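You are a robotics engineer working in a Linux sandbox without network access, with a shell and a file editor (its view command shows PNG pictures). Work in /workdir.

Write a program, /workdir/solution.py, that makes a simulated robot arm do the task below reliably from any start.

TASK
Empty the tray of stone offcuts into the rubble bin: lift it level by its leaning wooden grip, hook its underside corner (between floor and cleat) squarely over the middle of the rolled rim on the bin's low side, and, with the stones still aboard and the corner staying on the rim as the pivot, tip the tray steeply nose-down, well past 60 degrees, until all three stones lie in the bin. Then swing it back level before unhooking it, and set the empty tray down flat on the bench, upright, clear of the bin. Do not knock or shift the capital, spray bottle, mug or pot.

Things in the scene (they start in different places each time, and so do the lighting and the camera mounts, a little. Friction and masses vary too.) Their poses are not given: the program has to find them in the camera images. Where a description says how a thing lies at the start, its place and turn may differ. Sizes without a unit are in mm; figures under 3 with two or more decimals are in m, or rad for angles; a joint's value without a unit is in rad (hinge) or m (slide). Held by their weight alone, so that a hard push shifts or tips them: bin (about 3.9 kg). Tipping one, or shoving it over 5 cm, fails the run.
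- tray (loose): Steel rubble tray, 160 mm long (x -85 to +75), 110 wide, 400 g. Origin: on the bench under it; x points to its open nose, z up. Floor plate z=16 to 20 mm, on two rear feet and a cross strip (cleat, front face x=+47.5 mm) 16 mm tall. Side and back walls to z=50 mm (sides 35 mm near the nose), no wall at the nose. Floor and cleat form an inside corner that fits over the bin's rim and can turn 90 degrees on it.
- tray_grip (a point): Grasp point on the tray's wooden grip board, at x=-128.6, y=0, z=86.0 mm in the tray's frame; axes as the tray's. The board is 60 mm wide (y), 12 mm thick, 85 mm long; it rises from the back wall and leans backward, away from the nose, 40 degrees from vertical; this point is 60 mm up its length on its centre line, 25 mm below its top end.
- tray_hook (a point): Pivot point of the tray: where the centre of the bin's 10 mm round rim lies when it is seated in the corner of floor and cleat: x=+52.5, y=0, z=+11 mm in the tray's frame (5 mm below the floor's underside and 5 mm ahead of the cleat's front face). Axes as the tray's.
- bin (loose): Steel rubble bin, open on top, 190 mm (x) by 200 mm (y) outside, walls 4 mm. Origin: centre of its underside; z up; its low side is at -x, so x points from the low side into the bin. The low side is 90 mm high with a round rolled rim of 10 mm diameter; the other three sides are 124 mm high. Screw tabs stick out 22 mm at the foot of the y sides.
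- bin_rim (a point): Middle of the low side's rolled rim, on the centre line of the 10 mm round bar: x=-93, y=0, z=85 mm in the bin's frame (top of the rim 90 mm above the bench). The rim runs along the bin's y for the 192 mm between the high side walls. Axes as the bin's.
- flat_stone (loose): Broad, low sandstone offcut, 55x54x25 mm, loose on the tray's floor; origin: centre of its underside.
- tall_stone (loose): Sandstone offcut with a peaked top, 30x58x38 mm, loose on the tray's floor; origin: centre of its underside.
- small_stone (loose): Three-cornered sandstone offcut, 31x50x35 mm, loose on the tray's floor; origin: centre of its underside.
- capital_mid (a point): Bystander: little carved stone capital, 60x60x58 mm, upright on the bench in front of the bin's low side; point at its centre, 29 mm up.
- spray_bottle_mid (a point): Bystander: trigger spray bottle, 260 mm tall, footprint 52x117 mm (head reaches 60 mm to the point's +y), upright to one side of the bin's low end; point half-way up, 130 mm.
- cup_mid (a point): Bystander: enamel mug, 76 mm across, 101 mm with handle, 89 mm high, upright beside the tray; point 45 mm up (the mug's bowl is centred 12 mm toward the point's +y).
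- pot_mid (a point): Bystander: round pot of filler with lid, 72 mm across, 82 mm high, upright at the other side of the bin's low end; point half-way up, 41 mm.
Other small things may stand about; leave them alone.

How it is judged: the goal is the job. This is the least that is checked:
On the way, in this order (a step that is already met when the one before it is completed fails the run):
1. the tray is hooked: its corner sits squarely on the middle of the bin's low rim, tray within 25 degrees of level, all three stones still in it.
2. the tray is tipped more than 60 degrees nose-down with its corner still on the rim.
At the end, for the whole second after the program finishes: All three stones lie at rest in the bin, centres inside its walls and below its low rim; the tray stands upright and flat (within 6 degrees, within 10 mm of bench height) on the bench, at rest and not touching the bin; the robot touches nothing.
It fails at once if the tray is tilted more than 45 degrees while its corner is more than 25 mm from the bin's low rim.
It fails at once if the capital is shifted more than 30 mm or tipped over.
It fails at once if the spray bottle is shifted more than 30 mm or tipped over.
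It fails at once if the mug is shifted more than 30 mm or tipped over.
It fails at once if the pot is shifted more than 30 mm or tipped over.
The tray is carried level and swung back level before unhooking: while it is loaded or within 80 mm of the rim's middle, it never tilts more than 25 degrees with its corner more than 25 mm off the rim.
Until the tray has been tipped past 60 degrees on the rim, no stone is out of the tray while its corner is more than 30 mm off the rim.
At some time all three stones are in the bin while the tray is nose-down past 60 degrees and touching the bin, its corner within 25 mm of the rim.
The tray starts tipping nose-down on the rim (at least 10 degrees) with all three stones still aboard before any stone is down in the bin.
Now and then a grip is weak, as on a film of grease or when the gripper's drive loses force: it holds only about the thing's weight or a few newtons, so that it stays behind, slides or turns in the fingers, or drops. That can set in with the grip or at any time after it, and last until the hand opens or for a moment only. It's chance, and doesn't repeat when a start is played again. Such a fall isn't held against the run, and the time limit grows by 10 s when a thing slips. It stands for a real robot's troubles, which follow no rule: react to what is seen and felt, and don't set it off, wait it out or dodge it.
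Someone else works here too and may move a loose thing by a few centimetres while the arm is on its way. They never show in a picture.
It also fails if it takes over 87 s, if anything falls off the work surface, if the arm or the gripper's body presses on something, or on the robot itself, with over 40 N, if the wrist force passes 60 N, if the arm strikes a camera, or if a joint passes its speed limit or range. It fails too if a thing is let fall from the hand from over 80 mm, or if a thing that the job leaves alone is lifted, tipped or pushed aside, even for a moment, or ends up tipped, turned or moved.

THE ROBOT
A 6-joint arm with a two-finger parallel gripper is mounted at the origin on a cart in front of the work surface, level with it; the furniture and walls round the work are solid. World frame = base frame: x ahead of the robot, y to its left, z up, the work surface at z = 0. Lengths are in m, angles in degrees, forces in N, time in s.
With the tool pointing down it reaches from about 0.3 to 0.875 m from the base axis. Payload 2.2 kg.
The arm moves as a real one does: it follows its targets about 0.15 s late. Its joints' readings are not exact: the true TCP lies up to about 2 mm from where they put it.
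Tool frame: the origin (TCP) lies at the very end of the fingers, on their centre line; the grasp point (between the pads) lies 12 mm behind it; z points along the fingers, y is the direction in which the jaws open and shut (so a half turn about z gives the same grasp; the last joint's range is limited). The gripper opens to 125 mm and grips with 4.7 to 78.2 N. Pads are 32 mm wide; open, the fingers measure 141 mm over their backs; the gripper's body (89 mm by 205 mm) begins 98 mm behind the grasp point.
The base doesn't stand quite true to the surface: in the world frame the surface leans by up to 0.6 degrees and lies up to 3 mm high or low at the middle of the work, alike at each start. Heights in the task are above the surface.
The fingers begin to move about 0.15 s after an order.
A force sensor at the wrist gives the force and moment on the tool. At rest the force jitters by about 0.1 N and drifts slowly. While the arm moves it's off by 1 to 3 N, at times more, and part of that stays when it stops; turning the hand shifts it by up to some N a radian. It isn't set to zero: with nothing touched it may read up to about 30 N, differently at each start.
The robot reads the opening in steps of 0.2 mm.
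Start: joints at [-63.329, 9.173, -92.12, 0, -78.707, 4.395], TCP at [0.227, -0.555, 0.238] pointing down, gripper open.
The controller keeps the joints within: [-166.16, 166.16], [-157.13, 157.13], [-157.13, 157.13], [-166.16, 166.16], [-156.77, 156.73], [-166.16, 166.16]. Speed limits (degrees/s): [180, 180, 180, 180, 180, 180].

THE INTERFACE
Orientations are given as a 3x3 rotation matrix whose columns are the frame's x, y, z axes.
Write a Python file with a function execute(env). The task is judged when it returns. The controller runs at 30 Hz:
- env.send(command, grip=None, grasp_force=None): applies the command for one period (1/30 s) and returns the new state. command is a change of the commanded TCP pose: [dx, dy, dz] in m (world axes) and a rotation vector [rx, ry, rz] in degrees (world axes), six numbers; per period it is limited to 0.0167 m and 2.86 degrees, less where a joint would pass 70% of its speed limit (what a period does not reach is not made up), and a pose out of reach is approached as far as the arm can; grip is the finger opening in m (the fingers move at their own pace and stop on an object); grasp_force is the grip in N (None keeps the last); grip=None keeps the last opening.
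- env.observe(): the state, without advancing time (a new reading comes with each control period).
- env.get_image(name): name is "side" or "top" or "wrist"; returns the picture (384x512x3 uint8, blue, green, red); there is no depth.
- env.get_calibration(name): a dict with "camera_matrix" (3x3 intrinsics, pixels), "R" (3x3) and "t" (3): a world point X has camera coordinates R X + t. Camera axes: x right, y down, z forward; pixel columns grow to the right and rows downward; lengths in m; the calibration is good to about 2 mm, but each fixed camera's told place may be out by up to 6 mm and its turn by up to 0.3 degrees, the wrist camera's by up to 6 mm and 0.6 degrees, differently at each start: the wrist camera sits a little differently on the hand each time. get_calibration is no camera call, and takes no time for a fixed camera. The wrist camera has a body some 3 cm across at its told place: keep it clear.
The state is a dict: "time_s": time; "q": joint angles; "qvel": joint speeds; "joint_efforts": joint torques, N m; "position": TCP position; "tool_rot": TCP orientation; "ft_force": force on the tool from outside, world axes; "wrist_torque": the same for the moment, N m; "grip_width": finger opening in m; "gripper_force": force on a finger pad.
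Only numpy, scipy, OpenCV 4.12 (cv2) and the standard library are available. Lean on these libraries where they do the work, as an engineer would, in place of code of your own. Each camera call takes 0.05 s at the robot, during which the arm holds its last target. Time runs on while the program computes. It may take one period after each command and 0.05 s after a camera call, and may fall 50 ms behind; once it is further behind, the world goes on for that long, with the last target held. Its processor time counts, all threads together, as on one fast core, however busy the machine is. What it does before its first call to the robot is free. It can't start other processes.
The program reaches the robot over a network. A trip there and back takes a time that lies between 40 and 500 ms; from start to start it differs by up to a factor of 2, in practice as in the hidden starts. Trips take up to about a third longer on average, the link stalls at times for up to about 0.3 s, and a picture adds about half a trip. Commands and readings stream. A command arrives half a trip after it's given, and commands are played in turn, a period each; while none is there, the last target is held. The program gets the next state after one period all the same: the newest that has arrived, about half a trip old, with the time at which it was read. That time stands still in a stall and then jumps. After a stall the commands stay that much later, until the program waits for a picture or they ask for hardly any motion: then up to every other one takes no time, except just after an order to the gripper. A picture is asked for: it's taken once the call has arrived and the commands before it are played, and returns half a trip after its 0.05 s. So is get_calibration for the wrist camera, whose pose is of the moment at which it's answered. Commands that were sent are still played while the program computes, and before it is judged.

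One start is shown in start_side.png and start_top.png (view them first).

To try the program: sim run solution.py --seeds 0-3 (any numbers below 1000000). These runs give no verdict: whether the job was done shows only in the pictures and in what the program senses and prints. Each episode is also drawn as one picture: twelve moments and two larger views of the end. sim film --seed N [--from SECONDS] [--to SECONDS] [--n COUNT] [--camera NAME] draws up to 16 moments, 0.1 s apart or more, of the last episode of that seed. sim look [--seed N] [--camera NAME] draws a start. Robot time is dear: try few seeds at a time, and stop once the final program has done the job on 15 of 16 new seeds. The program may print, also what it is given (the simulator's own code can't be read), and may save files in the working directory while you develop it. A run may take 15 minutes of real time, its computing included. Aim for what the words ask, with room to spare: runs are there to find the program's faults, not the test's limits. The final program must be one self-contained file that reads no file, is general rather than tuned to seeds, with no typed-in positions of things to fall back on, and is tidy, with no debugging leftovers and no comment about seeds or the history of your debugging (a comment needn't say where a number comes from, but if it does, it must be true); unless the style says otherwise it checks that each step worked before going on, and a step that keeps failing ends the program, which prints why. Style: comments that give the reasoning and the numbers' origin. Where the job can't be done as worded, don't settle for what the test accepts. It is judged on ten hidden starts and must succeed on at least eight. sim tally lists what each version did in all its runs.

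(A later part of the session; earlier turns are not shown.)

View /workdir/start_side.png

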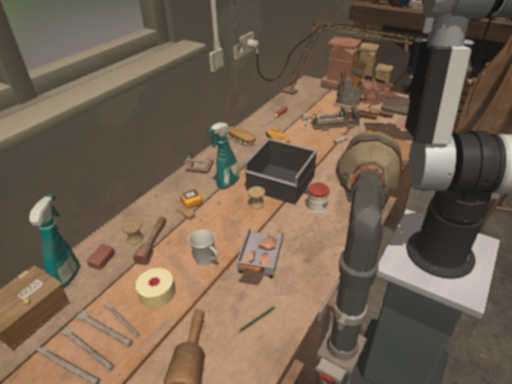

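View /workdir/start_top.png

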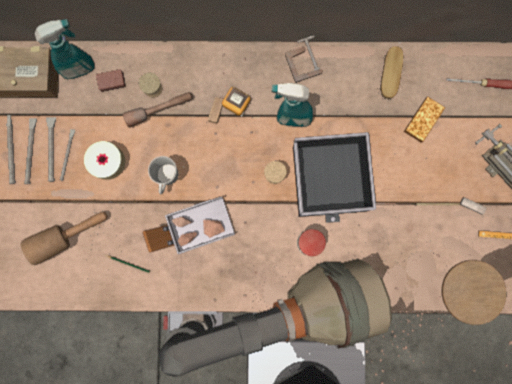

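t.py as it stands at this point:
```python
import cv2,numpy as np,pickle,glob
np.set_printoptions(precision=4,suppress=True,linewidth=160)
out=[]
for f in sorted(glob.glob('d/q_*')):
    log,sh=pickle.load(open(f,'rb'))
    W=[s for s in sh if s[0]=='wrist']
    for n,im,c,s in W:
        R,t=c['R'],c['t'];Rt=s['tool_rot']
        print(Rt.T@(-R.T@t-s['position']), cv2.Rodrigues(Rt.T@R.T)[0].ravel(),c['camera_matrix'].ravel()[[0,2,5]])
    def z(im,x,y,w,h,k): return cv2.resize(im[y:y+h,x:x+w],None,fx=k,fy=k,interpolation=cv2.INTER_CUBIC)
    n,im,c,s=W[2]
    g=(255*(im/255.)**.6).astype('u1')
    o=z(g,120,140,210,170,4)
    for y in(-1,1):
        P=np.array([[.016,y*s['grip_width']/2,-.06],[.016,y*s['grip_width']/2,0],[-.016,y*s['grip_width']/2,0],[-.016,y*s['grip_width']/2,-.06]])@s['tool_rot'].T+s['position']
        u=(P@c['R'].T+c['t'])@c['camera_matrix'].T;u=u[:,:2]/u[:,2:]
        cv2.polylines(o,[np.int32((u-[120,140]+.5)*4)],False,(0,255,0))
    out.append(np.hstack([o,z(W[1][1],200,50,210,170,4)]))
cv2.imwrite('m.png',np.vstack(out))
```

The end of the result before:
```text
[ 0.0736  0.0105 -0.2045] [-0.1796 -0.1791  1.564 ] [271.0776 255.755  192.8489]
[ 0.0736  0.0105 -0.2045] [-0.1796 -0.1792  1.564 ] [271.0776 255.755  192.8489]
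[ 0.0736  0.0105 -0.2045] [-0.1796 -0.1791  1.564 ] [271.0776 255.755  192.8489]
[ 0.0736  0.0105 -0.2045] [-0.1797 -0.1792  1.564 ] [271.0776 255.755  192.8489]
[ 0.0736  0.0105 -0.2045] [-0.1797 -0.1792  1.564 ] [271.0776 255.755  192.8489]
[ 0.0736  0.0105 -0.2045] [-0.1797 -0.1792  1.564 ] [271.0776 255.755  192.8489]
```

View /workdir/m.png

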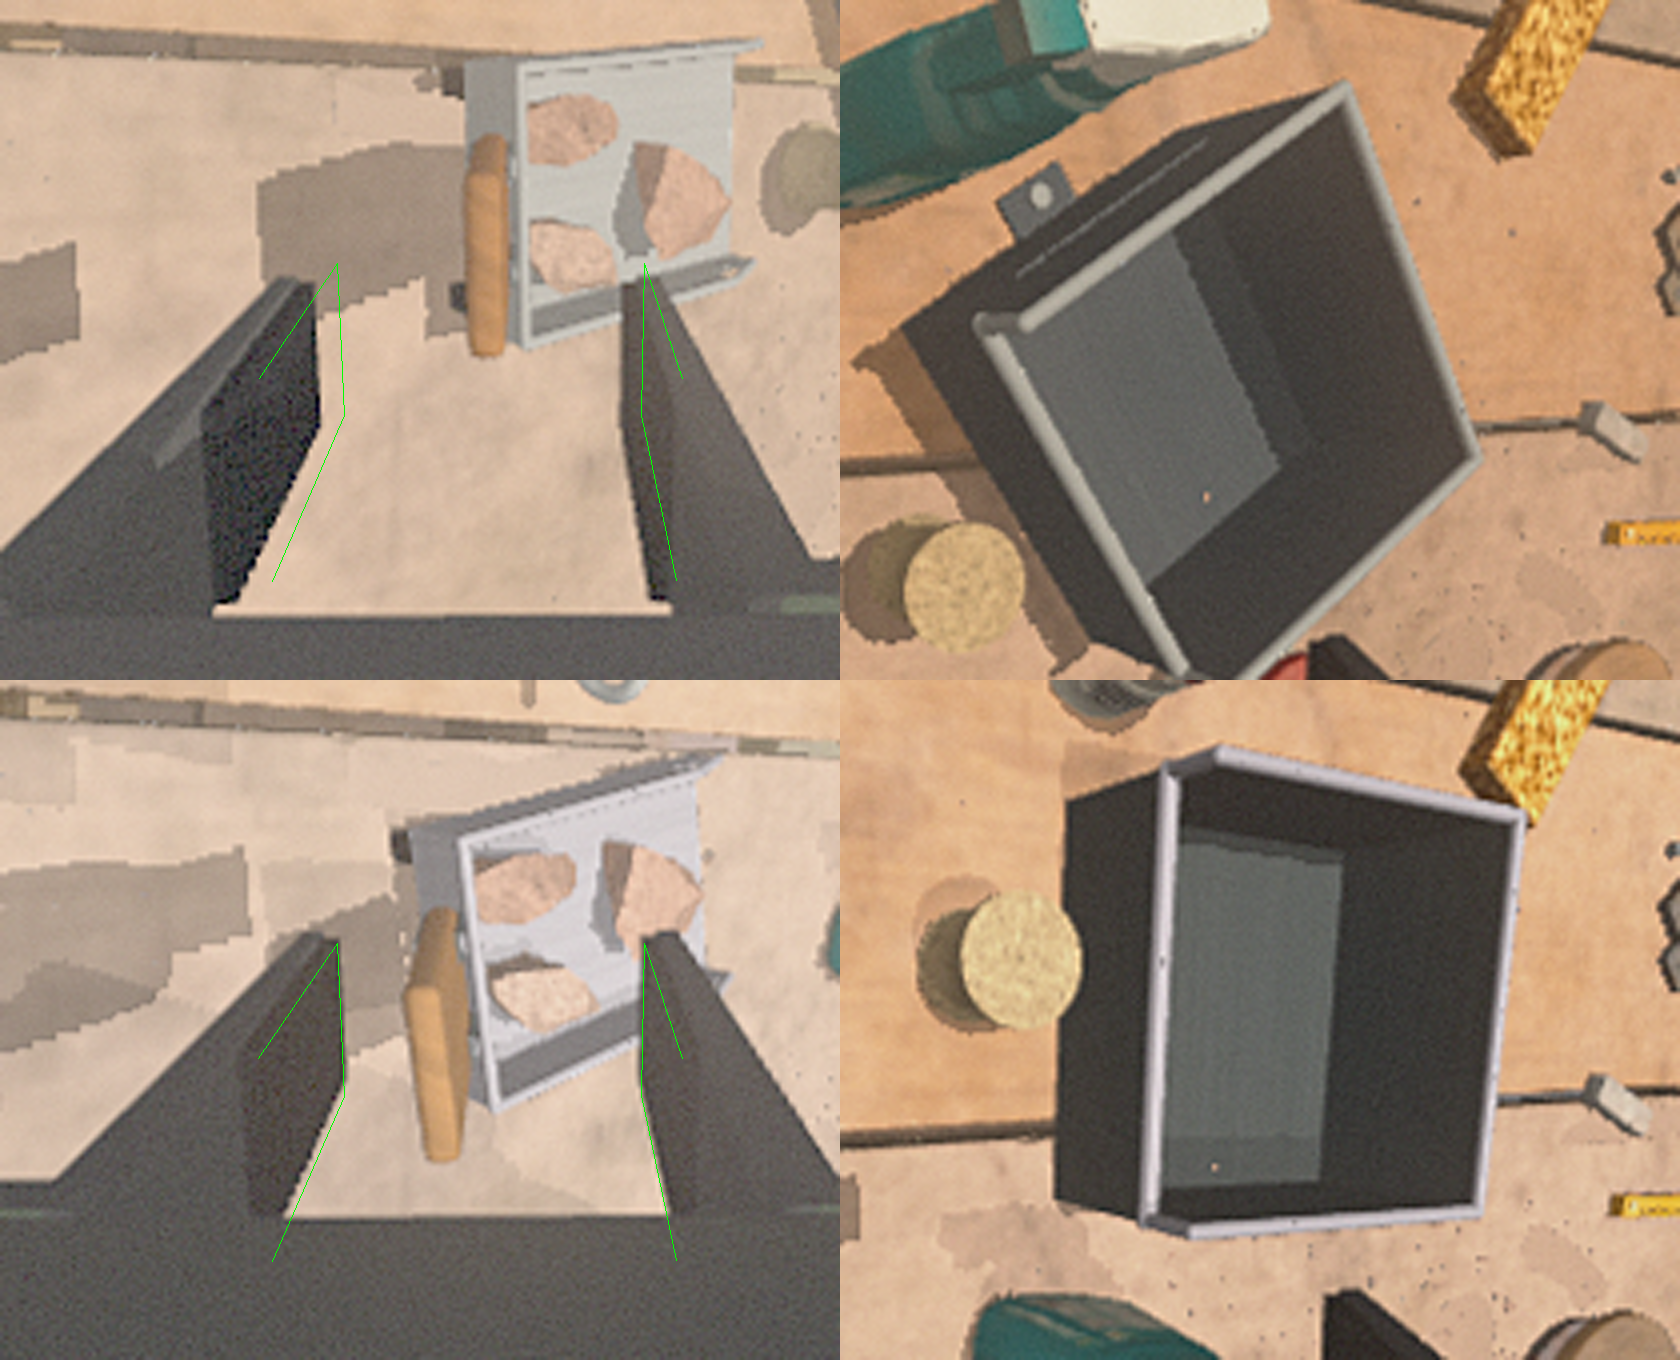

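```bash
cd /workdir; cat > p_head.py <<'E'
"""Empty a tray of stone offcuts into a rubble bin by tipping it on the bin's rim.

Poses are 4x4 matrices, lengths are in m and angles in degrees. Sizes come from
the task's description unless a comment says otherwise.
"""
import itertools

import cv2
import numpy as np
from scipy.optimize import least_squares
from scipy.spatial.transform import Rotation

cv2.setNumThreads(1)  # processor time is charged for all threads together


class Failed(Exception):
    """A step cannot be done; the text says why."""


# ------------------------------------------------------------------ geometry

def pose(xyz=(0, 0, 0), rotvec=(0, 0, 0)):
    T = np.eye(4)
    T[:3, :3] = cv2.Rodrigues(np.radians(np.asarray(rotvec, float)))[0]
    T[:3, 3] = xyz
    return T


def shift(x=0.0, y=0.0, z=0.0):
    return pose((x, y, z))


def pitch(angle):
    """A turn about y; for the tray, positive is nose-down."""
    return pose(rotvec=(0, angle, 0))


def level(x, y, z, yaw):
    return pose((x, y, z), (0, 0, yaw))


def inv(T):
    return np.linalg.inv(T)


def apply(T, points):
    return np.asarray(points) @ T[:3, :3].T + T[:3, 3]


def yaw_of(T):
    return np.degrees(np.arctan2(T[1, 0], T[0, 0]))


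def tilt_of(T):
    return np.degrees(np.arccos(np.clip(T[2, 2], -1, 1)))


def rotvec_of(R):
    return Rotation.from_matrix(R[:3, :3]).as_rotvec(degrees=True)


def gap(A, B):
    """Distance and angle between two poses."""
    return np.linalg.norm(A[:3, 3] - B[:3, 3]), np.linalg.norm(rotvec_of(inv(A) @ B))


def blend(A, B, u):
    """The pose a share u of the way from A to B."""
    return A @ pose(apply(inv(A), B[:3, 3]) * u, rotvec_of(inv(A) @ B) * u)


def box(x, y, z):
    """Corners of a box given by its ranges in mm."""
    return np.array(list(itertools.product(x, y, z))) / 1000.0


def bar(a, b, radius):
    """Corners of a level round bar from a to b, given in mm."""
    a, b = np.array(a, float), np.array(b, float)
    across = np.cross((b - a) / np.linalg.norm(b - a), (0, 0, 1))
    turn = np.radians(np.arange(0, 360, 30))[:, None]
    ring = radius * (np.cos(turn) * across + np.sin(turn) * np.array([0, 0, 1]))
    return np.vstack([a + ring, b + ring]) / 1000.0


# -------------------------------------------------------------------- models
# A model is a list of convex solids (corners, material), drawn in that order.

BENCH, STEEL, BRIGHT, WOOD, HIDDEN = range(5)
# Typical log(red / blue) of each material, read from sample pictures.
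WARMTH = (0.35, 0.0, 0.0, 0.9)

HOOK = shift(0.0525, 0, 0.011)
RIM = shift(-0.093, 0, 0.085)
# The board's frame: origin at the grip point, z up the board, x across its thickness.
BOARD = shift(-0.1286, 0, 0.086) @ pitch(-40)

# Where the side walls step down, the tabs' width and the bright beading on the bin's
# high sides are read from sample pictures.
TRAY = [(box((-85, 75), (-55, 55), (16, 20)), STEEL),
        (box((-85, 40), (-55, 55), (16, 50)), STEEL),
        (box((40, 75), (-55, -51), (16, 35)), STEEL),
        (box((40, 75), (51, 55), (16, 35)), STEEL),
        (apply(BOARD, box((-6, 6), (-30, 30), (-42, 25))), WOOD)]
BIN = [(box((-95, 95), (-100, 100), (0, 85)), STEEL),
       (box((-95, 95), (-100, -96), (0, 120)), STEEL),
       (box((-95, 95), (96, 100), (0, 120)), STEEL),
       (box((91, 95), (-100, 100), (0, 120)), STEEL),
       (box((-16, 16), (-122, 122), (0, 3)), STEEL),
       (bar((-93, -96, 85), (-93, 96, 85), 5), BRIGHT),
       (bar((-93, -98, 121), (93, -98, 121), 4), BRIGHT),
       (bar((-93, 98, 121), (93, 98, 121), 4), BRIGHT),
       (bar((93, -98, 121), (93, 98, 121), 4), BRIGHT)]


def fingers(opening):
    """The two fingers in the tool frame; their taper is read from sample pictures."""
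    w = 500 * opening
    return [np.vstack([box((-16, 16), (s * w, s * (w + 8)), (0,)),
                       box((-16, 16), (s * w, s * (w + 38)), (-75,))]) for s in (-1, 1)]


# -------------------------------------------------------------------- vision

class View:
    """A picture with its camera pose, and the parts of it that something hides."""

    def __init__(self, image, K, camera):
        smooth = cv2.GaussianBlur(image.astype(np.float32), (0, 0), 0.7) + 4
        # Shadows scale all colours alike, so the ratio of red to blue shows
        # grey steel on the orange bench whatever the lighting.
        self.warmth = cv2.log(smooth[..., 2] / smooth[..., 0])
        self.light = cv2.log(smooth[..., 1])
        self.image, self.K, self.camera = image, np.asarray(K), camera
        self.hidden = np.zeros(image.shape[:2], np.uint8)

    def project(self, points, T=np.eye(4)):
        p = apply(inv(self.camera) @ T, points) @ self.K.T
        return p[..., :2] / np.maximum(p[..., 2:], 0.02)

    def mask(self, points, T):
        out = np.zeros_like(self.hidden)
        fill(out, self.project(points, T), 1)
        return out

    def hide(self, solids, T, margin=4):
        for corners in solids:
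            self.hidden |= cv2.dilate(self.mask(corners, T), np.ones((2 * margin + 1,) * 2))


def fill(canvas, pixels, value):
    hull = cv2.convexHull(np.int32(np.round(pixels * 8)))
    cv2.fillConvexPoly(canvas, hull, value, shift=3)


def sample(image, pixels, mode=cv2.INTER_LINEAR, outside=0):
    """Values of an image at an (n, m, 2) array of pixel positions."""
    return cv2.remap(image, pixels.astype(np.float32), None, mode, borderValue=outside)


def search(view, model, guess, span, yaws, cell):
    """Coarse level pose within span of the guess, by matching the model's silhouette
    to the picture laid flat at the model's mid-height. Returns pose and correlation."""
    height = guess[2, 3] + np.vstack([c for c, _ in model])[:, 2].mean()
    half = int((span + 0.26) / cell)  # 0.26 m holds either model at any yaw
    plane = shift(*guess[:2, 3] - half * cell, height) @ np.diag([cell, cell, 1, 1])
    H = view.K @ (inv(view.camera) @ plane)[:3, [0, 1, 3]]
    bench = np.median(view.warmth[view.hidden == 0][::7])
    warmth = np.clip(view.warmth - bench, -0.4, 0.55)
    unknown = -0.1  # between bench and steel, so that it counts for neither
    warmth[view.hidden > 0] = unknown
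    flat = cv2.warpPerspective(warmth, H, (2 * half, 2 * half), borderValue=unknown,
                               flags=cv2.INTER_LINEAR | cv2.WARP_INVERSE_MAP)
    best = (guess, -1.0)
    for yaw in yaws:
        T = level(*guess[:3, 3], yaw_of(guess) + yaw)
        outlines = [cv2.perspectiveTransform(view.project(c, T)[None], inv(H))[0] for c, _ in model]
        low = np.floor(np.vstack(outlines).min(0) - 0.02 / cell)
        size = np.int32(np.vstack(outlines).max(0) + 0.02 / cell - low)
        if size.max() >= 2 * half:
            continue
        template = np.full(size[::-1], WARMTH[BENCH], np.float32)
        for outline, (_, material) in zip(outlines, model):
            fill(template, outline - low, WARMTH[material])
        score = cv2.matchTemplate(flat, template, cv2.TM_CCOEFF_NORMED)
        rows, columns = np.ogrid[:score.shape[0], :score.shape[1]]
        score[np.hypot(columns - low[0], rows - low[1]) * cell > span] = -1
        _, top, _, at = cv2.minMaxLoc(score)
        if top > best[1]:
            best = (shift(*(at - low) * cell) @ T, top)
    return best


def outline(view, model, T):
    """Points on the model's visible outlines: their places in the model, their outward
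    normals in the picture, and the materials inside and outside."""
    drawn = np.zeros_like(view.hidden)
    pixels = [view.project(corners, T) for corners, _ in model]
    points, normals, inside = [], [], []
    for px, (corners, material) in zip(pixels, model):
        fill(drawn, px, material)
        hull = cv2.convexHull(px.astype(np.float32), returnPoints=False).ravel()
        for a, b in zip(hull, np.roll(hull, -1)):
            d = px[b] - px[a]
            length = np.hypot(*d)
            n = min(int(length / 4), 40)
            if n > 1:
                points.append(np.linspace(corners[a], corners[b], n + 2)[1:-1])
                normals.append(np.tile((d[1] / length, -d[0] / length), (n, 1)))
                inside += [material] * n
    points, normals, inside = np.vstack(points), np.vstack(normals), np.array(inside)
    drawn[view.hidden > 0] = HIDDEN
    beside = view.project(points, T)[:, None] + normals[:, None] * np.array([[2.0], [-1.0]])
    outside, on_top = sample(drawn, beside, cv2.INTER_NEAREST, HIDDEN).T
    seen = (outside < inside) & (on_top == inside)
    return points[seen], normals[seen], inside[seen], outside[seen]


def find_edges(image, pixels, normals, sign, reach, least):
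    """For each pixel, how far along its normal the nearest clear step of that sign
    lies, and whether there is one of at least that slope per pixel."""
    steps = np.arange(-reach - 1, reach + 1.1, 0.5)
    profile = sample(image, pixels[:, None] + normals[:, None] * steps[:, None])
    slope = (profile[:, 2:] - profile[:, :-2]) * np.reshape(sign, (-1, 1))
    steps = steps[1:-1]
    peak = (slope[:, 1:-1] >= slope[:, :-2]) & (slope[:, 1:-1] >= slope[:, 2:])
    merit = peak * np.minimum(slope[:, 1:-1], 3 * least) * (1 - 0.5 * np.abs(steps[1:-1]) / reach)
    k = merit.argmax(1) + 1
    rows = np.arange(len(k))
    a, b, c = slope[rows, k - 1], slope[rows, k], slope[rows, k + 1]
    between = np.clip(0.5 * (c - a) / np.maximum(2 * b - a - c, 1e-6), -1, 1)
    return steps[k] + 0.5 * between, (merit.max(1) > 0) & (b > least)


def fit_edges(view, guess, spread, edges, reaches):
    """Moves a pose, in its own axes, until its edges lie on the picture's.

    spread is how far each of the six freedoms is expected to be off; edges(T, reach) gives
    points, normals, offsets to the edges found and which were found. Returns the pose and
    the share of the points that ended within 1.5 pixels of an edge."""
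    spread = np.asarray(spread, float)

    def moved(x):
        return guess @ pose(*np.split(x * spread, 2))

    x, share = np.zeros(6), 0.0
    for reach in reaches:
        points, normals, offset, found = edges(moved(x), reach)
        if found.sum() < 12:
            return guess, 0.0
        points, normals = points[found], normals[found]
        target = np.sum(view.project(points, moved(x)) * normals, 1) + offset[found]

        def misses(x):
            return np.sum(view.project(points, moved(x)) * normals, 1) - target

        # Neighbouring points share their errors, so each counts as if good to 2 pixels.
        for _ in range(2):
            weight = 0.5 / np.hypot(1, misses(x) / (0.3 * reach))
            x = least_squares(lambda v: np.r_[misses(v) * weight, v], x, method="lm",
                              x_scale=1.0, max_nfev=14, ftol=1e-3).x
        share = np.sum(np.abs(misses(x)) < 1.5) / len(found)
    return moved(x), share


def fit_model(view, model, guess, spread, reaches=(8, 5, 3, 2)):
    def edges(T, reach):
        points, normals, inside, outside = outline(view, model, T)
        if len(points) == 0:
            return points, normals, inside, inside > 0
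        pixels = view.project(points, T)
        warm = find_edges(view.warmth, pixels, normals, np.where(inside == WOOD, -1, 1), reach, 0.04)
        lit = find_edges(view.light, pixels, normals, -1, reach, 0.1)
        beading = (inside == BRIGHT) & (outside == STEEL)
        return points, normals, np.where(beading, lit[0], warm[0]), np.where(beading, lit[1], warm[1])

    return fit_edges(view, guess, spread, edges, reaches)


def fit_fingers(view, hand, opening):
    """The hand's pose as this view sees it, from the edges of the black fingertips."""
    w, u = opening / 2, np.linspace(0.1, 0.9, 9)[:, None]
    lines = []
    for s in (-1, 1):
        # Each line: its two ends and a point beside it on the finger.
        lines += [((0.016, s * w, 0), (-0.016, s * w, 0), (0, s * (w + 0.004), 0)),
                  ((-0.016, s * w, 0), (-0.016, s * w, -0.04), (0, s * (w + 0.004), -0.02)),
                  ((0.016, s * (w + 0.001), 0), (0.016, s * (w + 0.005), 0), (0, s * w, 0))]
    points, normals = [], []
    for line in np.array(lines):
        a, b, beside = view.project(line, hand)
        normal = np.array([b[1] - a[1], a[0] - b[0]]) / np.linalg.norm(b - a)
        points.append(line[0] + u * (line[1] - line[0]))
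        normals.append(np.tile(normal * np.sign(normal @ (a - beside)), (len(u), 1)))
    points, normals = np.vstack(points), np.vstack(normals)
    # A blurred step is steepest at its true place in plain brightness, not in its logarithm.
    grey = np.exp(view.light)

    def edges(T, reach):
        return points, normals, *find_edges(grey, view.project(points, T), normals, 1, reach, 10)

    # The mount is out by up to 6 mm and 0.6 degrees.
    return fit_edges(view, hand, (0.004,) * 3 + (0.3,) * 3, edges, (14, 8, 4, 2))


def camera_pose(calibration):
    T = np.eye(4)
    T[:3, :3], T[:3, 3] = calibration["R"], calibration["t"]
    return inv(T)


def bench_point(view):
    """Where the camera's axis meets the bench."""
    origin, axis = view.camera[:3, 3], view.camera[:3, 2]
    return origin - axis * origin[2] / axis[2]


# A thing standing on the bench: free to slide and turn, nearly fixed in height and lean.
STANDING = (0.03, 0.03, 0.002, 0.4, 0.4, 10)


def survey(top, side):
    """Finds the tray and the bin anywhere in the top view."""
    found = []
    for model, full_turn in ((TRAY, 360), (BIN, 90)):
        T, _ = search(top, model, shift(*bench_point(top)), 0.5, range(0, full_turn, 10), 0.008)
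        T, _ = search(top, model, T, 0.04, range(-8, 9, 4), 0.004)
        found.append(T)
    tray, tray_share = fit_model(top, TRAY, found[0], STANDING, (4, 2))
    # From above the bin is nearly square: which side is low shows in where its bright
    # rims lie in both views.
    options = []
    for turn in (0, 90, 180, 270):
        T, share = fit_model(top, BIN, found[1] @ level(0, 0, 0, turn), STANDING, (4, 2))
        options.append((share + fit_model(side, BIN, T, STANDING, (5, 3, 2))[1], share, T))
    _, bin_share, bin_ = max(options, key=lambda option: option[0])
    return tray, tray_share, bin_, bin_share


def find_bottles(top, side):
    """Bench positions of the teal bottles: the places that look teal to both cameras."""
    x, y, _ = bench_point(top)
    grid = np.stack(np.meshgrid(np.arange(-0.45, 0.45, 0.01) + x, np.arange(-0.6, 0.6, 0.01) + y), -1)
    teal = []
    for view in (top, side):
        mask = np.uint8(view.warmth < np.median(view.warmth) - 0.7)
        mask = cv2.morphologyEx(mask, cv2.MORPH_OPEN, np.ones((2, 2)))
        teal.append(cv2.dilate(mask, np.ones((7, 7))))  # the cameras may disagree by 3 pixels
    layers = sum(np.prod([sample(mask, view.project(np.dstack([grid, np.full(grid.shape[:2], z)])))
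                          for mask, view in zip(teal, (top, side))], 0)
                 for z in np.arange(0.02, 0.25, 0.02))
    count, labels = cv2.connectedComponents(cv2.dilate(np.uint8(layers > 0), np.ones((5, 5))))
    cells = [grid[(labels == k) & (layers > 0)] for k in range(1, count)]
    return [(c.min(0) + c.max(0)) / 2 for c in cells if len(c) >= 6]
E
cat > dv.py <<'E'
def draw(view,model,T,im=None,k=2,col=(0,255,0)):
    if im is None: im=cv2.resize(view.image,None,fx=k,fy=k,interpolation=cv2.INTER_CUBIC)
    p,n,i,o=outline(view,model,T)
    for u in view.project(p,T): cv2.circle(im,tuple(np.int32((u+.5)*k)),1,col,-1)
    return im
def ps(T): return '[%.1f %.1f %.1f | %.1f %.1f %.1f]'%(*T[:3,3]*1000,*Rotation.from_matrix(T[:3,:3]).as_euler('xyz',degrees=True))
E
cat > t.py <<'E'
exec(open('p_head.py').read());exec(open('dv.py').read())
import pickle,glob,time
np.set_printoptions(precision=3,suppress=True)
rows=[]
for f in sorted(glob.glob('d/q_*')):
    log,sh=pickle.load(open(f,'rb'))
    V=[View(s[1],s[2]['camera_matrix'],camera_pose(s[2])) for s in sh]
    t=time.process_time();tr,a,b,c=survey(V[0],V[1]);print(time.process_time()-t,ps(tr),a,ps(b),c)
    for turn in (0,90,180,270):
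        T, share = fit_model(V[0], BIN, b @ level(0, 0, 0, turn), STANDING, (4, 2)); print(share,fit_model(V[1], BIN, T, STANDING, (5, 3, 2))[1])
    t=time.process_time();print(find_bottles(V[0],V[1]),time.process_time()-t)
    ims=[draw(V[0],BIN,b,draw(V[0],TRAY,tr))]
    for i in (2,3,6):
        v=V[i];s=sh[i][3];H=np.eye(4);H[:3,:3]=s['tool_rot'];H[:3,3]=s['position']
        t=time.process_time()
        H2,q=fit_fingers(v,H,s['grip_width']);print('fing',ps(inv(H)@H2),q,time.process_time()-t)
        v.camera=H@inv(H2)@v.camera
        v.hide(fingers(s['grip_width']),H);v.hidden[280:]=1
        im=None
        for M,g in((TRAY,tr),(BIN,b)):
            t=time.process_time()
            T,sc=search(v,M,g,.06,range(-20,21,5),.004);t1=time.process_time()-t
            T2,q=fit_model(v,M,T,STANDING);print(i,ps(T),'%.2f'%sc,ps(T2),'%.2f'%q,t1,time.process_time()-t)
            im=draw(v,M,T2,im)
        ims.append(im)
    rows.append(np.vstack([np.hstack(ims[:2]),np.hstack(ims[2:])]))
cv2.imwrite('m.png',rows[0]);cv2.imwrite('m2.png',rows[1])
E
OMP_NUM_THREADS=1 OPENBLAS_NUM_THREADS=1 python3 t.py
```

View /workdir/m.png

```text
0.290218396 [483.1 256.6 0.3 | 0.0 -0.0 -84.0] 0.7628865979381443 [561.3 -37.3 -0.4 | -0.0 -0.0 -57.7] 0.9862068965517241
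0.9863013698630136 0.918918918918919
0.6 0.6422764227642277
0.8388888888888889 0.5714285714285714
0.6176470588235294 0.664
[array([0.664, 0.107]), array([0.919, 0.652])] 0.021323723999999933
fing [-1.6 -4.4 -1.9 | 0.0 -0.0 -0.1] 0.7777777777777778 0.029728055999999947
2 [487.1 244.6 0.3 | 0.0 0.0 -84.0] 0.63 [487.4 249.9 0.6 | -0.0 0.0 -84.5] 0.82 0.013448968999999922 0.04958848399999982
2 [565.3 -49.3 -0.4 | 0.0 0.0 -57.7] 0.78 [565.8 -45.7 -1.3 | 0.0 0.1 -57.7] 1.00 0.018583607999999918 0.05667794299999995
fing [-1.9 -4.5 -1.9 | 0.0 -0.0 0.0] 0.9259259259259259 0.026891818999999817
3 [487.1 244.6 0.3 | 0.0 0.0 -84.0] 0.67 [488.3 248.8 1.1 | 0.1 -0.1 -83.9] 0.82 0.013040066999999933 0.048382807999999944
3 [561.3 -45.3 -0.4 | 0.0 0.0 -57.7] 0.75 [566.6 -46.6 -1.8 | -0.1 0.1 -57.8] 0.99 0.021169743000000185 0.06459163300000004
fing [-2.3 -4.5 -1.5 | -0.0 -0.0 0.0] 0.9444444444444444 0.026763176
6 [487.1 244.6 0.3 | 0.0 0.0 -84.0] 0.66 [488.6 246.4 -0.6 | -0.0 0.3 -84.4] 0.95 0.01219972299999994 0.04935849499999989
6 [597.3 -37.3 -0.4 | 0.0 0.0 -37.7] 0.66 [606.1 -38.6 -0.3 | 0.0 -0.0 -30.5] 0.26 0.02201183800000006 0.06770909000000014
0.28793560900000004 [540.6 -75.3 -0.0 | -0.0 0.0 -92.5] 0.41237113402061853 [584.3 -85.5 -0.3 | -0.0 -0.0 -92.6] 0.9930555555555556
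0.9930555555555556 0.7054263565891473
0.5235294117647059 0.42748091603053434
0.8044692737430168 0.48905109489051096
0.5857988165680473 0.35036496350364965
[array([0.424, 0.052]), array([0.934, 0.652])] 0.01902558600000015
fing [2.3 -0.2 3.0 | 0.0 -0.0 -0.1] 0.8703703703703703 0.025912774000000027
2 [568.6 -83.3 -0.0 | 0.0 0.0 -92.5] 0.77 [572.9 -72.4 -0.0 | -0.0 0.0 -93.5] 0.20 0.014197051999999655 0.044004755000000007
2 [592.3 -89.5 -0.3 | 0.0 0.0 -92.6] 0.80 [591.4 -89.6 -2.2 | 0.0 -0.0 -92.5] 1.00 0.016172399999999865 0.05515183599999984
fing [1.8 -0.3 2.7 | 0.0 -0.0 -0.1] 0.9629629629629629 0.021238674000000124
3 [580.6 -115.3 -0.0 | 0.0 0.0 -92.5] 0.58 [580.6 -115.3 -0.0 | 0.0 0.0 -92.5] 0.00 0.014210499000000265 0.025967414000000133
3 [592.3 -89.5 -0.3 | 0.0 0.0 -92.6] 0.81 [592.9 -91.0 -2.4 | -0.0 0.1 -92.4] 0.97 0.019640723000000193 0.05830106300000004
fing [1.7 -0.3 2.3 | 0.0 -0.0 -0.0] 0.9814814814814815 0.02558860499999982
6 [516.6 -115.3 -0.0 | 0.0 0.0 -72.5] 0.32 [505.9 -116.8 0.0 | 0.0 -0.0 -71.3] 0.20 0.013594119000000404 0.05044878300000022
6 [592.3 -89.5 -0.3 | 0.0 0.0 -92.6] 0.71 [592.7 -91.8 -1.9 | -0.0 0.2 -92.4] 0.94 0.021039154999999976 0.06195352399999976
```

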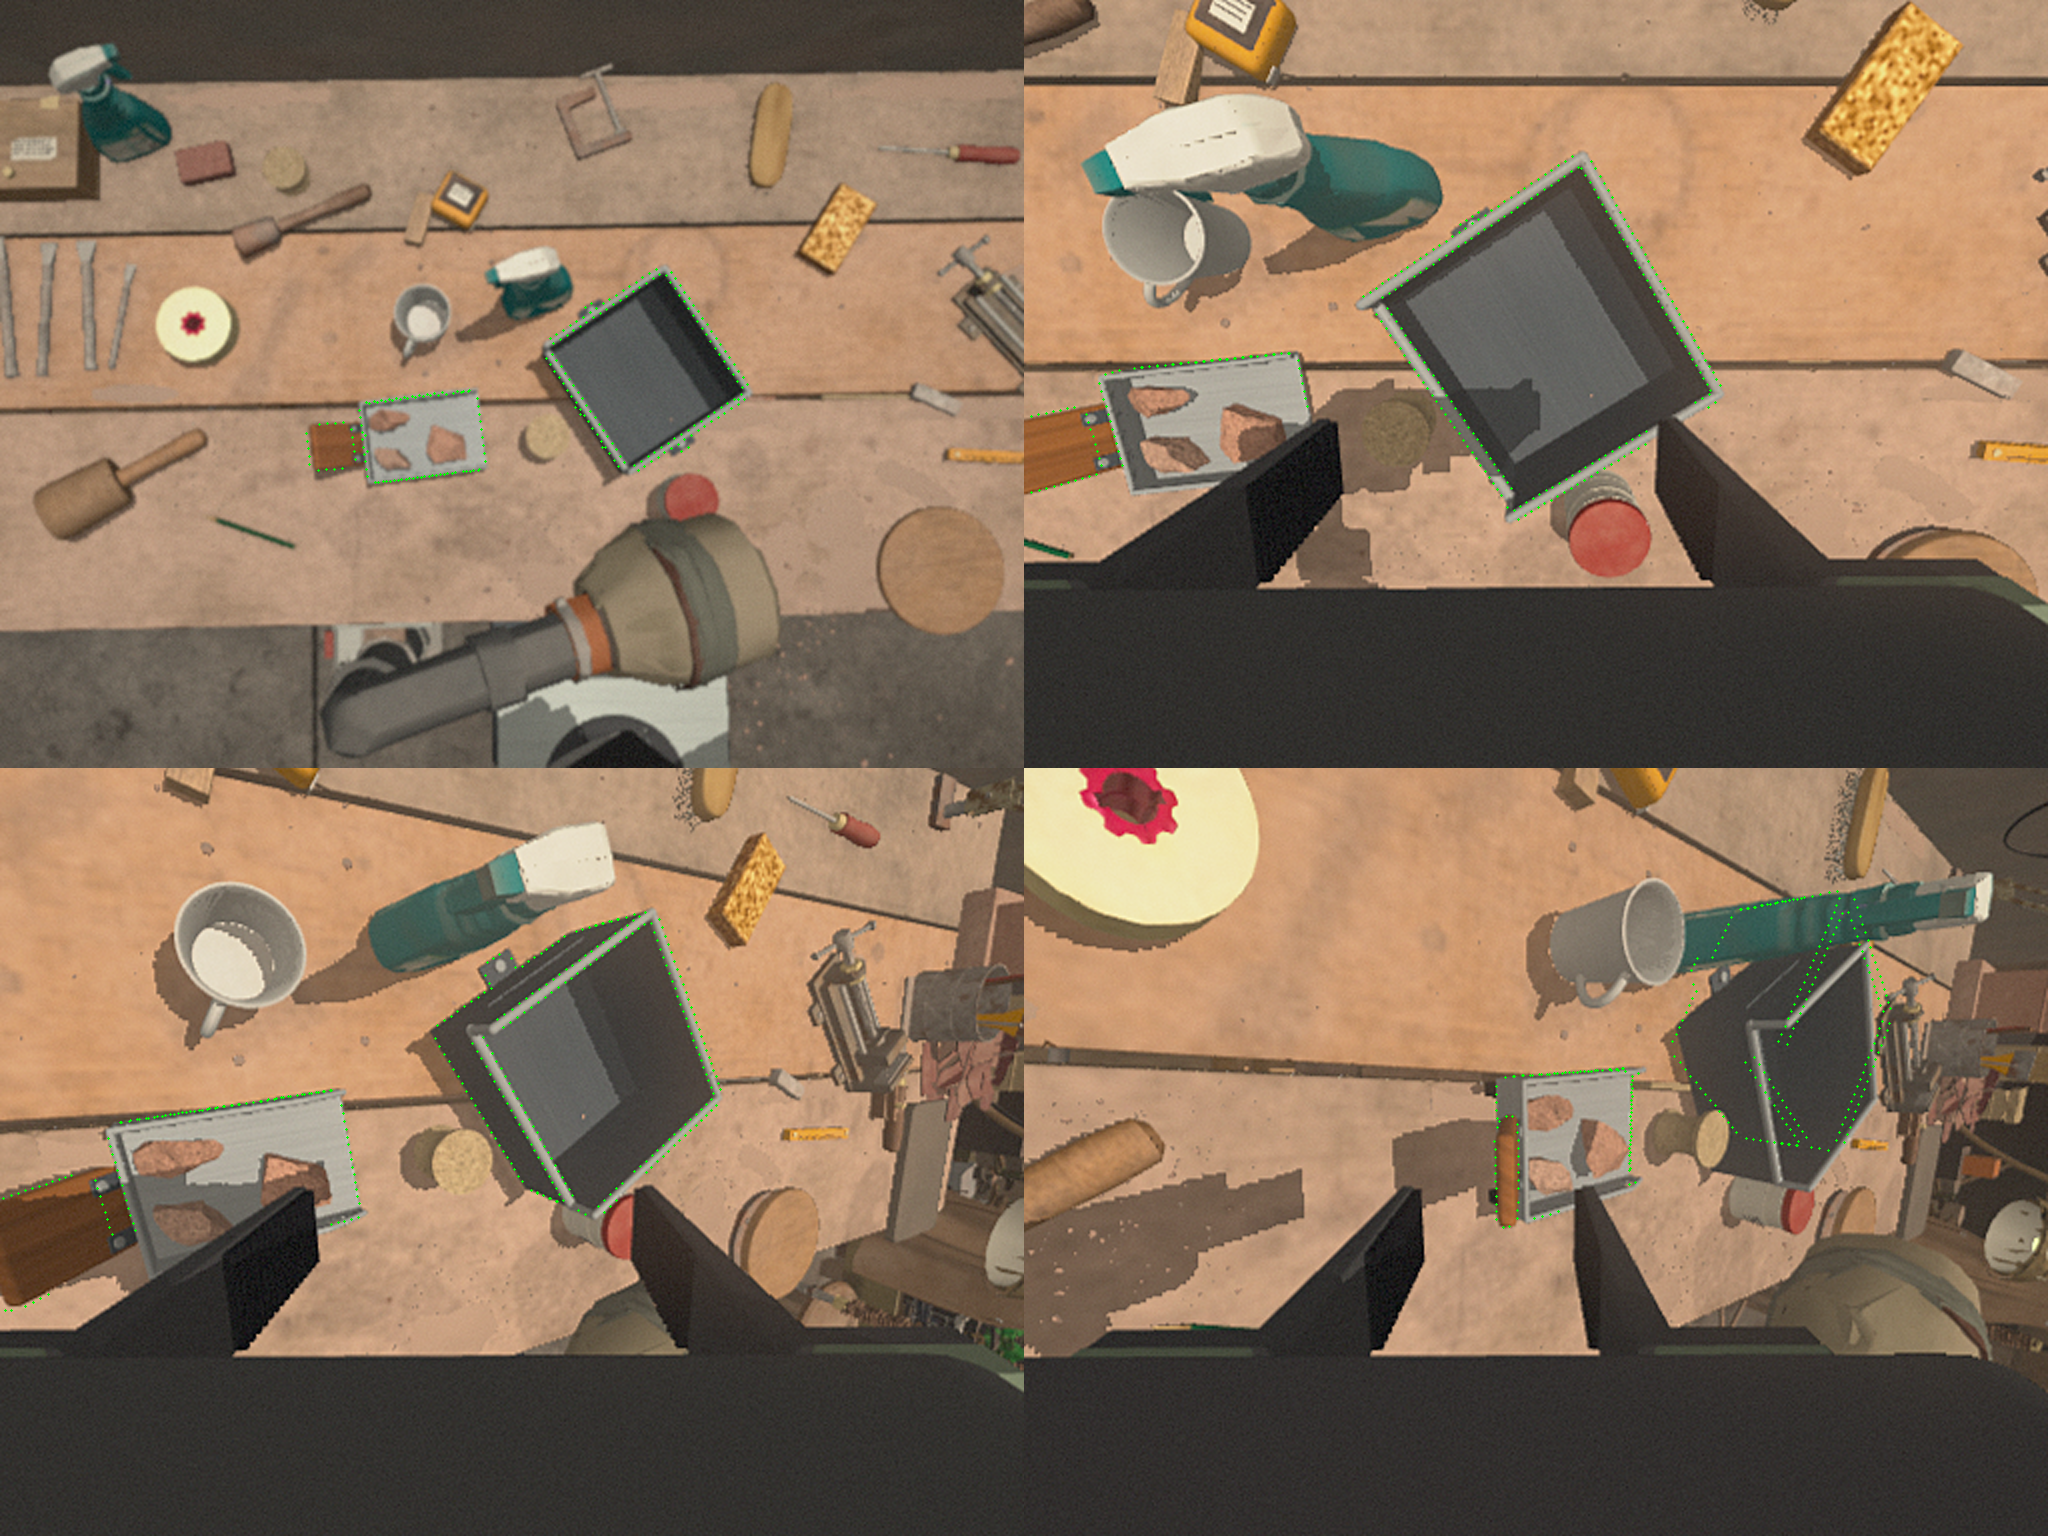

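```bash
cd /workdir; python3 - <<'E'
s=open('p_head.py').read()
s=s.replace("WARMTH = (0.35, 0.0, 0.0, 0.9)","WARMTH = (0.35, 0.0, 0.0, 0.9, 0.5)")
s=s.replace("""(-42, 25))), WOOD)]""","""(-45, 25))), WOOD),
        (apply(BOARD, box((-7, 7), (-31, 31), (-58, -38))), HIDDEN)]  # its steel straps""")
s=s.replace("if n > 1:","if n > 1 and material != HIDDEN:")
s=s.replace("""        self.hidden = np.zeros(image.shape[:2], np.uint8)
""","""        self.bench = np.median(self.warmth[::4, ::4])
        # Only the spray bottles are much bluer than steel.
        self.teal = cv2.morphologyEx(np.uint8(self.warmth < self.bench - 0.7), cv2.MORPH_OPEN,
                                     np.ones((2, 2)))
        self.hidden = cv2.dilate(self.teal, np.ones((5, 5)))
""")
s=s.replace("""    teal = []
    for view in (top, side):
        mask = np.uint8(view.warmth < np.median(view.warmth) - 0.7)
        mask = cv2.morphologyEx(mask, cv2.MORPH_OPEN, np.ones((2, 2)))
        teal.append(cv2.dilate(mask, np.ones((7, 7))))  # the cameras may disagree by 3 pixels
""","""    # The cameras may disagree by 3 pixels.
    teal = [cv2.dilate(view.teal, np.ones((7, 7))) for view in (top, side)]
""")
s=s.replace("""    bench = np.median(view.warmth[view.hidden == 0][::7])
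    warmth = np.clip(view.warmth - bench, -0.4, 0.55)""","""    warmth = np.clip(view.warmth - view.bench, -0.4, 0.55)""")
s=s.replace("np.median(self.warmth[::4, ::4])","np.median(self.warmth[:HAND_ROW:4, ::4])")
s=s.replace("class View:","HAND_ROW = 280  # the gripper's body fills the wrist picture from about this row down\n\n\nclass View:")
a=s.index("def survey");b=s.index("def find_bottles")
s=s[:a]+'''def search_bench(top, model, full_turn):
    """Coarse pose of a model anywhere under the top camera."""
    T, _ = search(top, model, shift(*bench_point(top)), 0.5, range(0, full_turn, 10), 0.008)
    return search(top, model, T, 0.04, range(-8, 9, 4), 0.004)[0]


def survey(top, side):
    """Finds the tray and the bin, each with the share of its outline that was matched."""
    square = search_bench(top, BIN, 90)
    # From above the bin is nearly square: which side is low shows in where its bright
    # rims lie in both views.
    options = []
    for turn in (0, 90, 180, 270):
        T, share = fit_model(top, BIN, square @ level(0, 0, 0, turn), STANDING, (4, 2))
        options.append((share + fit_model(side, BIN, T, STANDING, (5, 3, 2))[1], share, T))
    _, bin_share, bin_ = max(options, key=lambda option: option[0])
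    top.hide([corners for corners, _ in BIN], bin_)
    tray, tray_share = fit_model(top, TRAY, search_bench(top, TRAY, 360), STANDING, (4, 2))
    return tray, tray_share, bin_, bin_share


'''+s[b:]
open('p_head.py','w').write(s)
E
cat > t2.py <<'E'
exec(open('p_head.py').read());exec(open('dv.py').read())
import pickle,glob,time
out=[]
for f in sorted(glob.glob('d/q_*')):
    log,sh=pickle.load(open(f,'rb'))
    V=[View(s[1],s[2]['camera_matrix'],camera_pose(s[2])) for s in sh]
    tr,a,b,c=survey(V[0],V[1])
    v=V[6];s=sh[6][3];H=np.eye(4);H[:3,:3]=s['tool_rot'];H[:3,3]=s['position']
    H2,q=fit_fingers(v,H,s['grip_width']);v.camera=H@inv(H2)@v.camera
    v.hide(fingers(s['grip_width']),H);v.hidden[280:]=1
    T,sc=search(v,TRAY,tr,.06,range(-20,21,5),.004);T,q=fit_model(v,TRAY,T,STANDING);print(ps(tr),ps(T),q)
    im=draw(v,TRAY,T,k=8)
    for x in range(30,90,10):
      for y in (-53,53):
        for z in (35,50):
          u=v.project([x/1e3,y/1e3,z/1e3],T);cv2.circle(im,tuple(np.int32((u+.5)*8)),2,(0,0,255) if z==50 else (255,0,0),-1)
    out.append(im[130*8:270*8,200*8:320*8])
cv2.imwrite('m.png',np.hstack(out))
D=pickle.load(open('d/p0.pkl','rb'));c=D['top'][1]
R=[]
for i in range(40):
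    v=View(cv2.imread(f'looks/top_{i}.png'),c['camera_matrix'],camera_pose(c))
    sq=search_bench(v,BIN,90)
    b,q=max((fit_model(v,BIN,sq@level(0,0,0,t),STANDING,(4,2)) for t in (0,90,180,270)),key=lambda o:o[1])
    v.hide([x for x,_ in BIN],b)
    t,q2=fit_model(v,TRAY,search_bench(v,TRAY,360),STANDING,(4,2));print(i,ps(b),'%.2f'%q,ps(t),'%.2f'%q2);R.append((t,b))
pickle.dump(R,open('d/poses.pkl','wb'))
E
export OMP_NUM_THREADS=1 OPENBLAS_NUM_THREADS=1; python3 t2.py
```

View /workdir/m.png

```text
[522.0 -95.7 0.0 | 0.0 0.0 0.0] [518.0 -75.0 -0.2 | -0.0 -0.0 1.1] 0.2361111111111111
[553.5 -128.5 0.0 | 0.0 0.0 90.0] [544.0 -104.2 -0.3 | 0.0 -0.0 85.3] 0.2909090909090909
0 [608.1 -10.9 -0.3 | 0.1 -0.0 -95.4] 0.98 [565.6 18.1 0.0 | 0.0 0.0 -90.0] 0.00
1 [598.4 -21.4 -0.2 | 0.0 -0.1 -56.6] 0.98 [561.6 -81.9 0.0 | 0.0 0.0 0.0] 0.00
2 [664.9 -173.9 -1.0 | 0.0 -0.0 -82.1] 0.88 [561.4 290.6 0.0 | 0.0 0.0 -87.1] 0.90
3 [540.9 -220.2 -1.0 | 0.0 -0.0 -71.6] 0.89 [568.9 233.3 0.1 | -0.0 0.0 -89.2] 0.87
4 [588.1 -64.7 -0.0 | 0.0 -0.0 -90.7] 1.00 [549.6 -37.9 0.0 | 0.0 0.0 -90.0] 0.00
5 [554.5 27.9 -0.1 | 0.0 0.1 96.6] 0.86 [459.2 329.7 0.0 | -0.0 0.0 -101.4] 0.91
6 [575.0 -85.0 -0.9 | -0.0 -0.1 -94.3] 0.96 [508.9 385.5 0.1 | -0.0 0.0 -71.5] 0.83
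7 [637.2 -35.9 0.0 | 0.1 0.0 -85.6] 0.98 [577.6 -13.9 0.0 | 0.0 0.0 -90.0] 0.00
8 [674.0 -44.3 -0.9 | -0.0 -0.1 -62.5] 0.85 [609.6 -49.9 0.0 | 0.0 0.0 0.0] 0.00
9 [601.0 -108.9 -1.0 | -0.0 -0.0 -65.2] 0.87 [541.6 -81.9 0.0 | 0.0 0.0 0.0] 0.00
10 [616.3 -78.1 -1.0 | 0.0 -0.1 -88.9] 0.87 [561.6 -21.9 0.0 | 0.0 0.0 0.0] 0.00
11 [533.4 -81.2 -0.1 | -0.0 -0.1 -94.9] 0.99 [845.6 -17.9 0.0 | 0.0 0.0 0.0] 0.00
12 [558.6 -22.0 -1.0 | -0.0 -0.0 -90.1] 0.88 [507.9 253.5 0.1 | 0.0 0.0 -98.2] 0.93
13 [730.8 -6.6 0.2 | 0.2 0.0 -84.1] 1.00 [493.1 298.1 0.1 | -0.0 0.0 -100.0] 0.88
14 [589.5 -91.2 -0.1 | -0.0 -0.1 -59.5] 0.99 [511.0 270.1 0.1 | -0.0 0.0 -69.4] 0.81
15 [570.8 38.6 0.4 | 0.0 0.0 -93.3] 1.00 [425.8 256.4 0.2 | -0.0 0.0 -84.4] 0.95
16 [589.6 -85.9 -1.1 | -0.0 -0.1 -81.4] 0.85 [545.6 -41.9 0.0 | 0.0 0.0 0.0] 0.00
17 [635.7 -211.7 0.2 | 0.1 -0.1 -79.9] 0.98 [573.6 -189.9 0.0 | 0.0 0.0 0.0] 0.00
18 [631.8 -177.4 -1.0 | 0.1 -0.0 -92.0] 0.75 [573.6 -145.9 0.0 | 0.0 0.0 -90.0] 0.00
19 [622.0 -115.8 -1.0 | 0.1 -0.1 -92.2] 0.77 [565.6 -89.9 0.0 | 0.0 0.0 -94.0] 0.00
20 [570.8 -64.3 -0.9 | -0.0 -0.1 -73.8] 0.93 [446.6 254.2 0.1 | 0.0 0.0 -64.4] 0.86
21 [570.7 -51.3 -0.0 | 0.0 0.1 86.8] 0.97 [496.8 342.0 0.1 | -0.0 0.0 -85.7] 0.94
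22 [540.1 -52.8 -1.0 | -0.0 -0.0 -94.8] 0.90 [145.6 230.1 0.0 | 0.0 0.0 180.0] 0.00
23 [591.0 -38.4 -0.5 | -0.0 -0.0 -92.6] 0.96 [502.3 268.1 0.2 | 0.0 0.0 -100.9] 0.89
24 [636.5 -141.8 -0.2 | 0.1 -0.1 -87.6] 0.95 [585.6 -113.9 0.0 | 0.0 0.0 -90.0] 0.00
25 [560.6 -108.0 -1.1 | -0.0 -0.1 -82.5] 0.90 [157.6 338.1 0.0 | 0.0 0.0 180.0] 0.00
26 [571.6 -89.2 -0.9 | -0.0 -0.1 -93.0] 0.99 [579.6 349.0 -0.1 | 0.0 0.0 -55.5] 0.86
27 [570.8 11.3 -0.9 | -0.0 -0.0 -83.8] 0.83 [573.0 309.5 0.1 | -0.0 0.0 -93.8] 0.86
28 [631.3 -8.1 -0.2 | 0.1 0.0 -93.0] 0.99 [577.6 -41.9 0.0 | 0.0 0.0 90.0] 0.00
29 [534.8 -76.8 -1.0 | -0.0 -0.1 -85.0] 1.00 [583.2 309.8 -0.0 | -0.0 0.0 -63.7] 0.84
30 [568.0 -45.9 -0.9 | -0.0 -0.1 -71.1] 0.92 [472.8 259.5 0.2 | -0.0 0.0 -55.4] 0.84
31 [604.3 -105.7 -1.1 | -0.0 -0.1 -76.6] 0.93 [537.5 236.5 0.2 | -0.0 -0.0 -95.0] 0.82
32 [534.6 57.7 -0.8 | -0.0 -0.0 -82.4] 0.90 [465.6 74.1 0.0 | 0.0 0.0 -90.0] 0.00
33 [612.5 -104.2 -0.9 | 0.0 -0.1 -85.0] 0.95 [553.6 -81.9 0.0 | 0.0 0.0 -90.0] 0.00
34 [566.4 -36.4 -0.5 | 0.0 -0.0 -68.0] 0.99 [492.9 273.2 0.1 | -0.0 0.0 -62.0] 0.90
35 [547.2 -93.0 -0.9 | -0.0 -0.1 -87.5] 0.97 [569.6 -133.9 0.0 | 0.0 0.0 90.0] 0.00
36 [638.8 -98.4 -0.7 | 0.0 -0.1 -78.9] 0.91 [565.6 -77.9 0.0 | 0.0 0.0 -90.0] 0.00
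37 [555.0 -133.3 -1.1 | -0.0 -0.0 -66.0] 0.88 [141.6 318.1 0.0 | 0.0 0.0 180.0] 0.00
38 [591.9 -81.2 -0.1 | -0.0 -0.1 -75.4] 1.00 [529.6 -53.9 0.0 | 0.0 0.0 0.0] 0.00
39 [594.7 -81.8 -0.7 | -0.0 -0.1 -82.3] 0.94 [543.4 354.6 0.1 | -0.0 0.0 -85.7] 0.89
```

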